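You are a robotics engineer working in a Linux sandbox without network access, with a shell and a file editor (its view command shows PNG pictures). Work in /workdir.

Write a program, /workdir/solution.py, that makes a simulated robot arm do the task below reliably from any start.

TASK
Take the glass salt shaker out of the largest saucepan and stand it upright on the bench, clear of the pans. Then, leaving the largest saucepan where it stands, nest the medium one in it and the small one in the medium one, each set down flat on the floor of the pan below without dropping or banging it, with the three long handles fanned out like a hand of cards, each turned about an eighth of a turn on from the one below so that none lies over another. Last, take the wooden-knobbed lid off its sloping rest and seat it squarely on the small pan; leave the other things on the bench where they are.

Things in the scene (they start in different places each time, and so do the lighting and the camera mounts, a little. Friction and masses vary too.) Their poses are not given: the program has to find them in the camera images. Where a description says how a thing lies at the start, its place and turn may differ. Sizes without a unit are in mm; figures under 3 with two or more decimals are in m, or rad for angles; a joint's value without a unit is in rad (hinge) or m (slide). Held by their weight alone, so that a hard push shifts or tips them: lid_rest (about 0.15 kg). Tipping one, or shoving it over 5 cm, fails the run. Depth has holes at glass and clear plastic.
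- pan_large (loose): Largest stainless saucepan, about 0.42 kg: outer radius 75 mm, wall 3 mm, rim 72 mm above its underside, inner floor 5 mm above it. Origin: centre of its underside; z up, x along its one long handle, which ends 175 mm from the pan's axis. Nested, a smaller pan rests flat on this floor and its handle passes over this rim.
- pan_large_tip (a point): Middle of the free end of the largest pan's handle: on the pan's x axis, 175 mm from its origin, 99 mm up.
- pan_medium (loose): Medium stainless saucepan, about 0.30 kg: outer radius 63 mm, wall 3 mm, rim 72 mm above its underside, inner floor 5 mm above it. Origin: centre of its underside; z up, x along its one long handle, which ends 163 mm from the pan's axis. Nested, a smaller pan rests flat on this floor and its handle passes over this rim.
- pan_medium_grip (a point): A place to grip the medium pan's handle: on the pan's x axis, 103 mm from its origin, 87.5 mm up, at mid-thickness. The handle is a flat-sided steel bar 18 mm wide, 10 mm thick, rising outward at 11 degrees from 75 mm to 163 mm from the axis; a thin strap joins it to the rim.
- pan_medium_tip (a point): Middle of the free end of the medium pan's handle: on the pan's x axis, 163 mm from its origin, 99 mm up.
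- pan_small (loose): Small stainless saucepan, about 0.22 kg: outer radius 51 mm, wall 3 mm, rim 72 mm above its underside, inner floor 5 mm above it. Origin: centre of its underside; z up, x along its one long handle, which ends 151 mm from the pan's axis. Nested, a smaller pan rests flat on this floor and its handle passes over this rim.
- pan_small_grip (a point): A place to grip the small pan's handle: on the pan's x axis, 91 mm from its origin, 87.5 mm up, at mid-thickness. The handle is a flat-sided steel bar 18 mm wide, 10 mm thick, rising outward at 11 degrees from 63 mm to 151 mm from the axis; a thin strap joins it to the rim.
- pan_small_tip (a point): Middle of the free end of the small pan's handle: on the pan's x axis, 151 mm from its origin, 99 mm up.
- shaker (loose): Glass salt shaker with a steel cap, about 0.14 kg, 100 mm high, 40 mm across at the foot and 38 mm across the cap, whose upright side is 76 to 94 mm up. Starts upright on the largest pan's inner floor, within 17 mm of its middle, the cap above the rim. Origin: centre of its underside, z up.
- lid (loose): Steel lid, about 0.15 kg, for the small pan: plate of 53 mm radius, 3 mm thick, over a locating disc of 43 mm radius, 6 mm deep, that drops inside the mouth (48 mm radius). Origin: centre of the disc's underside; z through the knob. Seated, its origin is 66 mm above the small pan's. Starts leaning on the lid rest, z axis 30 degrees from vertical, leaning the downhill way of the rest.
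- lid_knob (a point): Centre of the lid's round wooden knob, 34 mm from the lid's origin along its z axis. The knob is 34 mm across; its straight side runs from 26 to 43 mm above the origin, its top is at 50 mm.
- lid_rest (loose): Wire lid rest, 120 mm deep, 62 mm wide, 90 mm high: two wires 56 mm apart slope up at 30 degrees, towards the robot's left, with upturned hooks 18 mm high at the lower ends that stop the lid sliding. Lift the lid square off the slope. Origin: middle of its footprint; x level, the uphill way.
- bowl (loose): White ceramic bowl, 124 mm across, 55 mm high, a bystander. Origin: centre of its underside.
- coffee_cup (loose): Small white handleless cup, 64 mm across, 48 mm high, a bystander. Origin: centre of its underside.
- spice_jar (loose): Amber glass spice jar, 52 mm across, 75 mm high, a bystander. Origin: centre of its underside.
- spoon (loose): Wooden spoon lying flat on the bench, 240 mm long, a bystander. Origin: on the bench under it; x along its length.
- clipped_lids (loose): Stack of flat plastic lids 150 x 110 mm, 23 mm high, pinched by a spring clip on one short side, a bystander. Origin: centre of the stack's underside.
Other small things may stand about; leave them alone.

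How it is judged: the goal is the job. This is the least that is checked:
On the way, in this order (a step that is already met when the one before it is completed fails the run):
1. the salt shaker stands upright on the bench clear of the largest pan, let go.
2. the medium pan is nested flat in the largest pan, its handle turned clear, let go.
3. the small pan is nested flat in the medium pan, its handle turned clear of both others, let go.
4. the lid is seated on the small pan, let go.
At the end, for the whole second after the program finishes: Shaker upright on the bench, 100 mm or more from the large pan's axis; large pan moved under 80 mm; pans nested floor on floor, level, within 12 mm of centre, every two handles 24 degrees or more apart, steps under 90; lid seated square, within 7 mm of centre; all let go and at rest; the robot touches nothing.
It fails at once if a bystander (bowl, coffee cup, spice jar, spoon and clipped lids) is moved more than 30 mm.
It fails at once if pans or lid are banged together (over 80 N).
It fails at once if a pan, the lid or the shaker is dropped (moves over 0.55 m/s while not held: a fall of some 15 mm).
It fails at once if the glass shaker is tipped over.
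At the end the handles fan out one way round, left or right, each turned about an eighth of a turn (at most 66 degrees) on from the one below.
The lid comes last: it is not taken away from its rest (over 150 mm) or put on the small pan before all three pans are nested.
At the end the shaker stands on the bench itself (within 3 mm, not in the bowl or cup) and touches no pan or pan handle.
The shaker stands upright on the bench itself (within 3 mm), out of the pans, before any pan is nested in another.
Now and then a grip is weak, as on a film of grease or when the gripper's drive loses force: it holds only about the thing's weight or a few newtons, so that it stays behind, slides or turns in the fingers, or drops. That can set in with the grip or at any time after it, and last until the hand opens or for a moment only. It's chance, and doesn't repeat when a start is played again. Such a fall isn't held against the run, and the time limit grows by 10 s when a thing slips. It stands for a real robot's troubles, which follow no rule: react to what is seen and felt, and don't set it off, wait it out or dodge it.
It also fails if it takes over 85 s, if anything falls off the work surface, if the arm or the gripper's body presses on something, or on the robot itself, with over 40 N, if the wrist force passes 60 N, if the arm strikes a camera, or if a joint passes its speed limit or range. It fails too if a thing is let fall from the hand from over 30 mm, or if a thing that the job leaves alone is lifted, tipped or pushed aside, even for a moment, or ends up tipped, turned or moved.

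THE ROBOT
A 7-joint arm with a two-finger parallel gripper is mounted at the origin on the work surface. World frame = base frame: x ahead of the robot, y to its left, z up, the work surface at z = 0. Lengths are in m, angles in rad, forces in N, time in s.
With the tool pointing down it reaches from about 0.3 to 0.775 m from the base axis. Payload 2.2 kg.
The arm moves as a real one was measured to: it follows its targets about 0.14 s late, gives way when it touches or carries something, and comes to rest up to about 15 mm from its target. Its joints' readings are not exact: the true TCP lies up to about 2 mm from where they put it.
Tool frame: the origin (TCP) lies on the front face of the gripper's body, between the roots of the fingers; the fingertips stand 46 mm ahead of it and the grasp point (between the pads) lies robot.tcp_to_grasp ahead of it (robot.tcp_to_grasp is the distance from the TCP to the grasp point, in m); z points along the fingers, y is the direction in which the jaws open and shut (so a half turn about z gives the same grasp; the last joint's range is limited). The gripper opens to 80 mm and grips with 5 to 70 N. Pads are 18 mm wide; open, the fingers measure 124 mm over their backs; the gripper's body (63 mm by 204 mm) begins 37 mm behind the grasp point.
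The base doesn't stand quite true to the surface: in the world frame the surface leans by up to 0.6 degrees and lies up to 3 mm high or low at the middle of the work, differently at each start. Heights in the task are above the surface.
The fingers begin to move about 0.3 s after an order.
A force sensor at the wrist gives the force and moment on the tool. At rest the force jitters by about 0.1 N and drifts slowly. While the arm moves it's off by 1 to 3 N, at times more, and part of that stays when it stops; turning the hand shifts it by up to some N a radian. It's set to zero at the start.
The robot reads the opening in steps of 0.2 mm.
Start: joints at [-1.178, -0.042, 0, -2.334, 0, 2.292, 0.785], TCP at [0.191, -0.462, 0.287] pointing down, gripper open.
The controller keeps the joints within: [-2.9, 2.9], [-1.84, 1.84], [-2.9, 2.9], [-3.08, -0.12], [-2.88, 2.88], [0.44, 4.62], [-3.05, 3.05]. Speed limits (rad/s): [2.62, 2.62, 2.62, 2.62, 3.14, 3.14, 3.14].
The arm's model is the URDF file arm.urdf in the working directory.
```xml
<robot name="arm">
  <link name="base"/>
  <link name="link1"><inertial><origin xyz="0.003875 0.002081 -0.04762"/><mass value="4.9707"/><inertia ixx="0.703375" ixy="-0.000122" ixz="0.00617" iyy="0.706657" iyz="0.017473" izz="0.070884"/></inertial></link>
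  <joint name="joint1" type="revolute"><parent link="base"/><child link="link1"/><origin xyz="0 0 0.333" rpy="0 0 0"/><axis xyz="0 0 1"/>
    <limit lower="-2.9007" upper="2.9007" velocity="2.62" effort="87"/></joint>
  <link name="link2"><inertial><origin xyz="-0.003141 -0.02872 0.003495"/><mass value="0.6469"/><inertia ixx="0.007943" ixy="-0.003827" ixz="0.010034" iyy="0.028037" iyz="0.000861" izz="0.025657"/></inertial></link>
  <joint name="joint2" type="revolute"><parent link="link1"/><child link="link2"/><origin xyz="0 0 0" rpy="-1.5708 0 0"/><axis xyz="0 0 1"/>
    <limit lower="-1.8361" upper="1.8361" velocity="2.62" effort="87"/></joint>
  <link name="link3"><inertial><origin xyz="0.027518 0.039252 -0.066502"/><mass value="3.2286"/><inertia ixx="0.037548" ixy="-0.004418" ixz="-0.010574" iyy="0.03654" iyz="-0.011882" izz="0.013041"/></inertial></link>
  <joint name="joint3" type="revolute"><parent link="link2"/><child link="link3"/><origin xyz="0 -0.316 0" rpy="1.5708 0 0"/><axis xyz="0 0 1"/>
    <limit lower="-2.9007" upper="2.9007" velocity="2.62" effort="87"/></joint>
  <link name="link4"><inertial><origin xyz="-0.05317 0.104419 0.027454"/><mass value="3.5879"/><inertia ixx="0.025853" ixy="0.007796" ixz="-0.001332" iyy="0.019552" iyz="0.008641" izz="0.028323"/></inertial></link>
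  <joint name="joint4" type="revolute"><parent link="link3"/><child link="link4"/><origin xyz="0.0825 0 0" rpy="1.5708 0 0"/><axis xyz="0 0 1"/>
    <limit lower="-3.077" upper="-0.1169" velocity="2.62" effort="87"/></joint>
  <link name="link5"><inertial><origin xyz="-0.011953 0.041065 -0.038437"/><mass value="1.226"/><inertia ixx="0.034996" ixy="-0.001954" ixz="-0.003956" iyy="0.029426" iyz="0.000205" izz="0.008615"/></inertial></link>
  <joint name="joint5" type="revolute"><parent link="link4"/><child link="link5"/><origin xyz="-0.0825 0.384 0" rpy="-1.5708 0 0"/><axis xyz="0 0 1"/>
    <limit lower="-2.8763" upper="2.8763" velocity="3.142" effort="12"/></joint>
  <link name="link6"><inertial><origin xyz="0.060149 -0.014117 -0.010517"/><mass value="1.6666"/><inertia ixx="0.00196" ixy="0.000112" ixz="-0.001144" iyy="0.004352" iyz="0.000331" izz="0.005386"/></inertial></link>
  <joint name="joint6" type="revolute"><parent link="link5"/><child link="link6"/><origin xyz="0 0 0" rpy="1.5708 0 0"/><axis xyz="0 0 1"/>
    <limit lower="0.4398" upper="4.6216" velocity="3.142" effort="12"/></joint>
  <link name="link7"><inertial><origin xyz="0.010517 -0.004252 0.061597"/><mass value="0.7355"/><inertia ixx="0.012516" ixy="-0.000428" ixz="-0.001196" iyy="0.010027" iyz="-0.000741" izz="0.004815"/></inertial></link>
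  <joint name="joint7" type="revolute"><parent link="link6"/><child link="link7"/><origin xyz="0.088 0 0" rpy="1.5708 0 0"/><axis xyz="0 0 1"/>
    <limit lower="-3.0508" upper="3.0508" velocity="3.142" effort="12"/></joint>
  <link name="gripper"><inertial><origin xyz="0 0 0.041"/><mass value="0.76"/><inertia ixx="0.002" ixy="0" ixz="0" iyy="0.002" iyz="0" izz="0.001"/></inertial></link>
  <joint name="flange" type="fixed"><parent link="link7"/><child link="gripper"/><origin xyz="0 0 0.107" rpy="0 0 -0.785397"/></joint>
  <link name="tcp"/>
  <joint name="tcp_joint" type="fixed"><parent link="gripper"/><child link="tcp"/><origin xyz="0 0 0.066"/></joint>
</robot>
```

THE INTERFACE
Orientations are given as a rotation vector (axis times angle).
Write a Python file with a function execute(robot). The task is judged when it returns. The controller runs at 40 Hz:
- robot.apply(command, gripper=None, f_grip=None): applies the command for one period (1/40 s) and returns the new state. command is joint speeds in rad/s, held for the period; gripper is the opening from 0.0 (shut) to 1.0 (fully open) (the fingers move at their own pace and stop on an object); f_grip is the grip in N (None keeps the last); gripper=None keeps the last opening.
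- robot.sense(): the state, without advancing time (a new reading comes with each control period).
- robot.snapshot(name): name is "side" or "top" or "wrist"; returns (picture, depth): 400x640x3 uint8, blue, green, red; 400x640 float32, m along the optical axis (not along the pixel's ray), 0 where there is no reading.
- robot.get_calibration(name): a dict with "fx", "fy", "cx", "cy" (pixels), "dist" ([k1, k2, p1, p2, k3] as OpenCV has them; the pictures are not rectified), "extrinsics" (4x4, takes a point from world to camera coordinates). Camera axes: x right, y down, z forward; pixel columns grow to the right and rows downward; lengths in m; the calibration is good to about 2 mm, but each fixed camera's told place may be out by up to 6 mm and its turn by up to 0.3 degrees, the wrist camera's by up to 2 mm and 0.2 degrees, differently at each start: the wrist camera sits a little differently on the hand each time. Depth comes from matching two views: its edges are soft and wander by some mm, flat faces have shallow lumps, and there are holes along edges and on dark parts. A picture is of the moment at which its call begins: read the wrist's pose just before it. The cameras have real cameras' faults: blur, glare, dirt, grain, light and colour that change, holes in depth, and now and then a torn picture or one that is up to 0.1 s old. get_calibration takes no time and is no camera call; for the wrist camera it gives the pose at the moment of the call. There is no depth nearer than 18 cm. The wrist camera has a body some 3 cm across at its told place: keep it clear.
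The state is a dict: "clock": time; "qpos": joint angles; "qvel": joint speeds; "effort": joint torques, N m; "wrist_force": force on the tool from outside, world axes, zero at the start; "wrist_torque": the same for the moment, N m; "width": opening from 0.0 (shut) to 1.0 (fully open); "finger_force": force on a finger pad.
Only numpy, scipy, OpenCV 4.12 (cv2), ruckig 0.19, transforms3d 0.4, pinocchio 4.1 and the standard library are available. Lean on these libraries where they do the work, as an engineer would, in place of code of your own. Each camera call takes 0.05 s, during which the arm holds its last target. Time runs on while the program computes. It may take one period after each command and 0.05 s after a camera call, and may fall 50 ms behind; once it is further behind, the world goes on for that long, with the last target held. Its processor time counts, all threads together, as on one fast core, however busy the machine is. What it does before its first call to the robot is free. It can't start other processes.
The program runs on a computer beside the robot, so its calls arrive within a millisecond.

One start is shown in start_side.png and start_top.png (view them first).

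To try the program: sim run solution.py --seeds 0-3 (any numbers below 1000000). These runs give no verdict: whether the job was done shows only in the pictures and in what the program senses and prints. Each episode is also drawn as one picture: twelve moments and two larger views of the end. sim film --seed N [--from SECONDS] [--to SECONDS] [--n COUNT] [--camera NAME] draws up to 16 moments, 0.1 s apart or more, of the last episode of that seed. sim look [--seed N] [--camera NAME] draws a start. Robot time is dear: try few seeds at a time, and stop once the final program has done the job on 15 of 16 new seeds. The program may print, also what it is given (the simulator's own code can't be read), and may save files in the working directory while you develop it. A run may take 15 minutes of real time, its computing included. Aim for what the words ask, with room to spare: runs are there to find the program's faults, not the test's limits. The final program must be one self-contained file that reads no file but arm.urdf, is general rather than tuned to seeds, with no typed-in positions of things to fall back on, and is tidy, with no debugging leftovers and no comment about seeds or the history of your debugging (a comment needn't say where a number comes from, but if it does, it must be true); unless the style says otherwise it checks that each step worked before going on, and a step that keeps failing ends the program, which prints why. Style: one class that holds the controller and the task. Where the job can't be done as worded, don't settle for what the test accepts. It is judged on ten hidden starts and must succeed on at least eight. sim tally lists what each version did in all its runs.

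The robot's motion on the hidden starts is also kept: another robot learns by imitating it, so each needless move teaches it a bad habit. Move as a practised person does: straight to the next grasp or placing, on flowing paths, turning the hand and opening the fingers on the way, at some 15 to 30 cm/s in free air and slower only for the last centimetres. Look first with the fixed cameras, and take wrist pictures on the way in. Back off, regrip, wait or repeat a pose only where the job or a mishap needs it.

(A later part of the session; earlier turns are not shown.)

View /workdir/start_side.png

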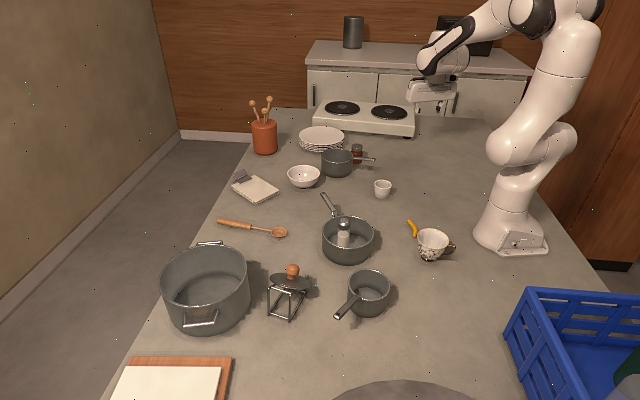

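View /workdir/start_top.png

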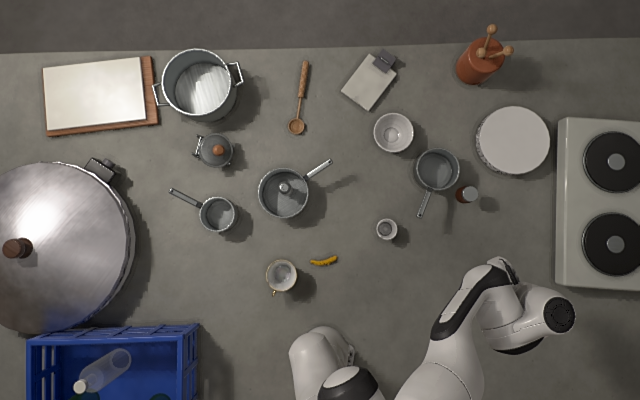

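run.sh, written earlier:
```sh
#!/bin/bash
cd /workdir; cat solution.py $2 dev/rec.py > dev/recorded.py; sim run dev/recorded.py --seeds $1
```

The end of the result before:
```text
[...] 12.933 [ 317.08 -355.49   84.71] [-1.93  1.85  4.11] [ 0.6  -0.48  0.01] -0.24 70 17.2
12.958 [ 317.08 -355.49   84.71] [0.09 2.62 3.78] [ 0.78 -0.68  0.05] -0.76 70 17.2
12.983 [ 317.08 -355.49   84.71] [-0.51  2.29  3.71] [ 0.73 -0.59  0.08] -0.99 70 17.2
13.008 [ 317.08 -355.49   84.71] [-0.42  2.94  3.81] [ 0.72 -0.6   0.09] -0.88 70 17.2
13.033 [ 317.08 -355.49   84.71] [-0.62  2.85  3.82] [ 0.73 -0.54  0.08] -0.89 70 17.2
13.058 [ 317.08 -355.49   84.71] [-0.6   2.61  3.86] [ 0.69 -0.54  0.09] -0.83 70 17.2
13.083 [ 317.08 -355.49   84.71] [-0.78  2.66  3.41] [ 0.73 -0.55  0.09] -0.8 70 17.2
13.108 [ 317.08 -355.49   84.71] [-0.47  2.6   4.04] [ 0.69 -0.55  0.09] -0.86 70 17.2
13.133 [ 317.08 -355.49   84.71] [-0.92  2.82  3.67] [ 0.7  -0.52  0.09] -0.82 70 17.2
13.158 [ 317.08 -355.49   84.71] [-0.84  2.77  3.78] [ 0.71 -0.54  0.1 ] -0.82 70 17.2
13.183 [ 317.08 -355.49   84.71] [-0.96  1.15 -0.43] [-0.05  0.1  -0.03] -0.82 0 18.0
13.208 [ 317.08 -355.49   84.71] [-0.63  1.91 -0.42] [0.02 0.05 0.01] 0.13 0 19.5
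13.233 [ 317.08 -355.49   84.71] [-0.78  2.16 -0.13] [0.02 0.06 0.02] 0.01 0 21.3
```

```bash
cd /workdir; python3 - <<'E'
r=open('dev/rec.py').read()
r=r.replace("        def apply(s,c,g=None,f=None):","        def sense(s): return s.mask(robot.sense())\n        def mask(s,st): return dict(st,finger_force=L['mask']) if L.get('mask') and st['finger_force']>1 else st\n        def apply(s,c,g=None,f=None):").replace("; return st\n","; return s.mask(st)\n",1) if False else r.replace("        def apply(s,c,g=None,f=None):","        def sense(s): return s.mask(robot.sense())\n        def mask(s,st): return dict(st,finger_force=L['mask']) if L.get('mask') and st['finger_force']>1 else st\n        def apply(s,c,g=None,f=None):").replace("picked=o.picked_at)); return st","picked=o.picked_at)); return s.mask(st)")
open('dev/rec.py','w').write(r)
E
cat > dev/inject.py <<'E'

# ---- dev fault injection: (thing, kind, delay after grip)
import json as _js
def _claim():
    sc=_js.load(open('dev/scen.json'))
    for i,x in enumerate(sc):
        try: open(f'dev/claim{i}','x'); print('scenario',x); return x
        except FileExistsError: pass
    return []
SC=_claim(); ST={}
def HOOK(o,L,g,f):
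    t=o.state['clock']; L['mask']=0
    for i,(name,kind,delay) in enumerate(SC):
        s=ST.setdefault(i,{})
        if s.get('over'): continue
        if o.held and o.held.name==name: s.setdefault('t0',t)
        if 't0' not in s: continue
        if g>0: s['over']=1; continue
        if t-s['t0']>=delay:
            if kind in('weak','grease') or (kind=='blip' and t-s['t0']<delay+.15):
                if kind!='weak': L['mask']=f
                f=5
            if kind=='drop' and t-s['t0']<delay+.12: g=.7
    return g,f
E
cat > dev/inj.sh <<'E'
#!/bin/bash
cd /workdir; rm -f dev/claim*; echo "$2" > dev/scen.json; dev/run.sh $1 dev/inject.py
E
chmod +x dev/inj.sh; dev/inj.sh 5-8 '[[["medium pan","grease",0],["lid","drop",1.3]],[["small pan","grease",1.2],["shaker","drop",0.0]],[["medium pan","drop",1.0],["lid","weak",1.0]],[["small pan","drop",1.9],["medium pan","blip",1.2]]]'
```

```text
seed 5: stopped at 40.80 s: the program stopped with an error, or used up its computing time (40.8 s, 1.3 s of it while the program computed)
  peaks (forces smoothed over 0.04 s; joint_speed as a share of its limit): {'wrist_N': 9.21, 'joint_speed': 0.55}
  printed:
    Traceback (most recent call last):
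      File "/workdir/dev/recorded.py", line 1180, in execute
        _pk.dump(L,open(f'runs/r{k}.pkl','wb')); open(f'ev/r{k}.txt','w').write('\n'.join(L['ev'])+'\n')
        ~~~~~~~~^^^^^^^^^^^^^^^^^^^^^^^^^^^^^^^
    OSError: [Errno 27] File too large
    scenario [['small pan', 'drop', 1.9], ['medium pan', 'blip', 1.2]]
    At 11.2 s the medium pan turned in the fingers.
    At 17.2 s the medium pan couldn't be gripped.
    At 33.4 s the lid isn't where it was expected.
seed 6: ran (27.38 s, 1.73 s of it while the program computed)
  peaks (forces smoothed over 0.04 s; joint_speed as a share of its limit): {'wrist_N': 26.17, 'joint_speed': 0.66}
  printed:
    scenario [['small pan', 'grease', 1.2], ['shaker', 'drop', 0.0]]
    At 4.5 s the shaker was held too weakly.
    At 22.7 s the small pan turned in the fingers.
    Stopped: no grip within reach lets the job go on from the small pan.
    record 10 pics 25 final (from large): [ -0.8  -0.8   5.1 -46. ] [-118.6  162.6    1.4  -96.8] [ 105.5 -205.8   -1.4   83. ] [  76.4 -365.    58.5  -61.4]
seed 7: ran (26.67 s, 1.0 s of it while the program computed)
  peaks (forces smoothed over 0.04 s; joint_speed as a share of its limit): {'wrist_N': 5.9, 'joint_speed': 0.8}
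  printed:
    scenario [['medium pan', 'grease', 0], ['lid', 'drop', 1.3]]
    At 9.0 s the medium pan needs another grip.
    At 12.7 s the medium pan couldn't be gripped.
    At 17.7 s the medium pan couldn't be gripped.
    At 22.6 s the medium pan couldn't be gripped.
    Stopped: the medium pan couldn't be gripped, after 4 tries.
    record 9 pics 34 final (from large): [-142.2  117.     0.3  154.9] [ -78.8 -493.2   -4.7  157.2] [-20.2 165.9   0.7 133.2] [ 101.2 -348.7   51.3   43.2]
seed 8: ran (42.63 s, 1.25 s of it while the program computed)
  peaks (forces smoothed over 0.04 s; joint_speed as a share of its limit): {'wrist_N': 5.96, 'joint_speed': 0.56}
  printed:
    scenario [['medium pan', 'drop', 1.0], ['lid', 'weak', 1.0]]
    At 11.3 s the medium pan was held too weakly.
    At 29.4 s the lid was held too weakly.
    record 11 pics 34 final (from large): [ -0.3   0.7   5.7 -45.7] [ -1.7   0.6  10.6 -90.5] [ 185.6 -157.6    0.2   24. ] [ -1.7   3.   76.2 -85.3]
seed 5 drawn, picture: /workdir/pics/film_24_5.png
seed 6 drawn, picture: /workdir/pics/film_24_6.png
seed 7 drawn, picture: /workdir/pics/film_24_7.png
seed 8 drawn, picture: /workdir/pics/film_24_8.png
4 run
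```

```bash
cd /workdir; wc -l solution.py; ls -la runs; cat ev/r9.txt | head -50; tail -22 ev/r10.txt; python3 dev/plot.py 9 7 19
```

View /workdir/pics/film_24_7.png

View /workdir/dev/a.png

View /workdir/pics/film_24_6.png

View /workdir/pics/film_24_5.png

```text
1112 solution.py
total 631956
drwxr-xr-x 2 agent agent     4096 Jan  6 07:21 .
drwxr-xr-x 7 agent agent     4096 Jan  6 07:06 ..
-rw-r--r-- 1 agent agent 36527471 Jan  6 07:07 r0.pkl
-rw-r--r-- 1 agent agent 51220449 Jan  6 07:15 r1.pkl
-rw-r--r-- 1 agent agent 45656943 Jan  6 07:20 r10.pkl
-rw-r--r-- 1 agent agent 62197037 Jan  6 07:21 r11.pkl
-rw-r--r-- 1 agent agent 67108864 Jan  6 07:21 r12.pkl
-rw-r--r-- 1 agent agent 49436168 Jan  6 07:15 r2.pkl
-rw-r--r-- 1 agent agent 51294621 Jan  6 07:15 r3.pkl
-rw-r--r-- 1 agent agent 54897743 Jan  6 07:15 r4.pkl
-rw-r--r-- 1 agent agent 38588011 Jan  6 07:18 r5.pkl
-rw-r--r-- 1 agent agent 38554737 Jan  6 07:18 r6.pkl
-rw-r--r-- 1 agent agent 42151961 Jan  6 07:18 r7.pkl
-rw-r--r-- 1 agent agent 47692421 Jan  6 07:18 r8.pkl
-rw-r--r-- 1 agent agent 61768453 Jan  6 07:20 r9.pkl
  0.12-  0.57 survey [] 973ms [([560. , 120. ,   3.9, 226. ,   0. ,   0. ]), ([412. , 240. ,   3.3, 142. ,   0. ,   0. ]), ([ 480. , -372. ,   -0.8,   24. ,    0. ,    0. ]), ([576. , 132. ,   9.2,   0. ,   0. ,   0. ]), ([ 660. , -227.5,   55.1,  -90. ,   30. ,    0. ])]
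  0.57-  0.77 plan [] 200ms (np.float64(-45.0), [([45., 45.]), ([-38.,   1.]), ([ 24., 136.]), ([135., 135.])])
  3.37-  3.37 fit ['large pan'] 13ms (1844, ([556.4, 120.4,   3.7, 227.9,   0.5,  -0.3]))
  3.39-  3.39 fit ['shaker'] 6ms (142, ([573.5, 130.6,   8.2,   0. ,  -0. ,  -0. ]))
  3.49-  3.49 fit ['large pan'] 13ms (1857, ([561.6, 130.1,   3.2, 229.4,   0.5,  -0.4]))
  3.52-  3.52 fit ['shaker'] 8ms (102, ([577.2, 140.3,   7.6,  -0. ,  -0. ,  -0. ]))
  3.62-  3.62 fit ['large pan'] 12ms (1815, ([557. , 120.9,   3.9, 227.8,   0.3,  -0.3]))
  3.64-  3.64 fit ['shaker'] 12ms (114, ([573.6, 130.3,   8.4,  -0. ,   0. ,  -0. ]))
  0.77-  4.84 pick ['shaker'] 344ms 
  4.84-  4.84 free_spot ['shaker'] 10ms 
  4.84-  4.92 carry_path ['shaker'] 55ms [(([573.5, 130.4, 182. ]), 0.5), (([536., 288., 182.]), 0.65)]
  4.92-  5.12 secure ['shaker'] 14ms 
  5.12-  5.95 follow [] 55ms 
  5.95-  7.35 lower ['shaker'] 96ms (None, ([ 0.3,  0.3, -0.7]))
  7.38-  7.38 plan [] 41ms (np.float64(-45.0), [([-38. ,   2.9]), ([ 24. , 137.9]), ([135., 135.])])
  7.38-  8.30 withdraw ['shaker'] 45ms 
  8.53-  8.53 fit ['shaker'] 6ms (107, ([535.4, 287.8,   4.5,  -0. ,   0. ,  -0. ]))
  8.62-  8.62 fit ['shaker'] 17ms (99, ([535.3, 287.8,   4.5,   0. ,  -0. ,   0. ]))
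  8.75-  8.75 fit ['medium pan'] 23ms (572, ([412.9, 238.9,   4.2,  22.3,   0.3,  -0. ]))
  8.85-  8.85 fit ['medium pan'] 12ms (526, ([413. , 238.4,   4.3,  22.1,   0.2,  -0.1]))
  8.65-  9.03 pick ['medium pan'] 101ms EXC
 10.22- 10.22 fit ['medium pan'] 14ms (1281, ([413.1, 239.1,   4.3,  21.5,   0.7,  -0.5]))
 10.22- 10.22 search ['medium pan'] 18ms 
 10.30- 10.30 fit ['medium pan'] 12ms (1270, ([413.1, 238.9,   4.3,  21.8,   0.6,  -0.5]))
 10.40- 10.40 fit ['medium pan'] 10ms (1281, ([413.4, 239. ,   4.2,  21.7,   0.8,  -0.5]))
  9.03- 10.43 recover ['medium pan'] 171ms 
 10.43- 10.51 plan [] 89ms (np.float64(45.0), [([ 21.8, -87.1]), ([ 24. , -42.1]), ([-45., -45.])])
 10.58- 10.58 fit ['medium pan'] 10ms (1281, ([413.1, 239.2,   4.2,  21.7,   0.6,  -0.5]))
 10.68- 10.68 fit ['medium pan'] 11ms (1273, ([413. , 239. ,   4.1,  21.8,   0.7,  -0.4]))
 10.51- 11.91 pick ['medium pan'] 143ms 
 11.91- 11.91 carry_path ['medium pan'] 39ms [(([503.1, 275. , 187.2]), 0.5), (([561.6,  23.8, 187.2]), 0.5)]
 11.91- 12.73 secure ['medium pan'] 38ms EXC
 15.01- 15.01 fit ['medium pan'] 9ms (1264, ([413.2, 238.9,   4.3,  21.9,   0.6,  -0.4]))
 15.01- 15.01 search ['medium pan'] 12ms 
 15.08- 15.08 fit ['medium pan'] 10ms (1279, ([413.1, 238.8,   4.2,  22.1,   0.7,  -0.4]))
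 15.18- 15.18 fit ['medium pan'] 14ms (1274, ([413.4, 238.9,   4.2,  22. ,   0.7,  -0.5]))
 15.28- 15.28 fit ['large pan'] 11ms (1673, ([555.6, 121.8,   3.8, 227. ,   0.5,  -0.3]))
 15.38- 15.38 fit ['large pan'] 16ms (1652, ([555.5, 121.7,   3.8, 226.9,   0.4,  -0.3]))
 12.73- 15.41 recover ['medium pan'] 340ms 
 15.41- 15.49 plan [] 137ms (np.float64(45.0), [([ 22., -88.]), ([ 24., -43.]), ([-45., -45.])])
 15.57- 15.57 fit ['medium pan'] 13ms (1278, ([413.2, 238.8,   4.2,  22. ,   0.6,  -0.4]))
 15.67- 15.67 fit ['medium pan'] 10ms (1280, ([413.4, 238.9,   4.2,  21.6,   0.6,  -0.6]))
 15.49- 16.87 pick ['medium pan'] 136ms 
 16.87- 16.87 carry_path ['medium pan'] 65ms [(([503.4, 274.9, 187.1]), 0.5), (([558.9,  24.8, 187.1]), 0.5)]
 16.87- 17.69 secure ['medium pan'] 55ms EXC
 19.97- 19.97 fit ['medium pan'] 9ms (1266, ([413.2, 238.9,   4.3,  21.7,   0.6,  -0.4]))
 19.97- 19.97 search ['medium pan'] 12ms 
 20.04- 20.04 fit ['medium pan'] 10ms (1275, ([413.4, 238.9,   4.3,  21.8,   0.5,  -0.6]))
 20.14- 20.14 fit ['medium pan'] 10ms (1274, ([413.4, 239. ,   4.3,  21.8,   0.7,  -0.5]))
 20.24- 20.24 fit ['large pan'] 19ms (1676, ([555.6, 121.7,   3.7, 227.1,   0.4,  -0.4]))
 25.52- 25.52 fit ['small pan'] 17ms (1110, ([332.3, 170.7,   7. , 214.1,   0.2,   0.8]))
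 25.52- 25.57 fit ['small pan'] 17ms (434, ([335.2, 169.8,   7. , 212.8,  -0. ,   0.4]))
 25.57- 25.57 fit ['small pan'] 17ms (1106, ([332.3, 170.7,   6.9, 212.8,   0.2,   0.8]))
 25.57- 25.57 fit ['small pan'] 17ms (427, ([333.6, 173.4,   7. , 215.5,   0.3,   0.8]))
 25.57- 25.62 fit ['small pan'] 17ms (1084, ([332.3, 170.7,   6.9, 215.5,   0.2,   0.8]))
 25.62- 25.62 fit ['small pan'] 17ms (788, ([332.5, 172.1,   7.1, 216. ,   0.7,   0.5]))
 25.62- 25.62 fit ['small pan'] 15ms (1091, ([332.4, 170.5,   7.1, 216. ,  -0. ,   0.7]))
 25.62- 25.62 fit ['small pan'] 16ms (1011, ([332.3, 171.1,   7.1, 214.5,   0.3,   0.8]))
 25.62- 25.68 fit ['small pan'] 14ms (1091, ([332.4, 170.7,   7. , 214.5,   0.1,   0.7]))
 25.68- 25.68 fit ['small pan'] 17ms (867, ([332.6, 170.7,   7.1, 214.2,   0.2,   0.4]))
 25.68- 25.68 fit ['small pan'] 15ms (1104, ([332.3, 170.8,   6.9, 214.2,   0.2,   0.7]))
 25.68- 25.68 fit ['small pan'] 18ms (817, ([332.5, 170.8,   7. , 215.7,   0.2,   0.6]))
 25.68- 25.73 fit ['small pan'] 15ms (1085, ([332.3, 170.8,   6.9, 215.7,   0.3,   0.8]))
 25.73- 25.73 fit ['small pan'] 16ms (974, ([332.5, 170.5,   7. , 214.8,   0.2,   0.7]))
 25.73- 25.73 fit ['small pan'] 14ms (1095, ([332.3, 170.7,   7. , 214.8,   0.1,   0.7]))
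 25.73- 25.73 fit ['small pan'] 15ms (794, ([333.4, 169.8,   7.1, 212.6,  -0.1,   0.3]))
 25.73- 25.78 fit ['small pan'] 14ms (1110, ([332.3, 170.6,   7. , 212.6,   0.1,   0.8]))
 25.27- 25.78 search ['small pan'] 649ms 
 25.86- 25.86 fit ['small pan'] 14ms (1134, ([332.3, 170.8,   6.8, 214.6,   0.1,   0.8]))
 25.96- 25.96 fit ['small pan'] 18ms (1122, ([332.4, 170.6,   6.9, 214.6,  -0.1,   0.8]))
 22.67- 25.98 recover ['small pan'] 914ms 
 25.98- 25.98 plan [] 55ms (np.float64(-45.0), 'EXC')
```

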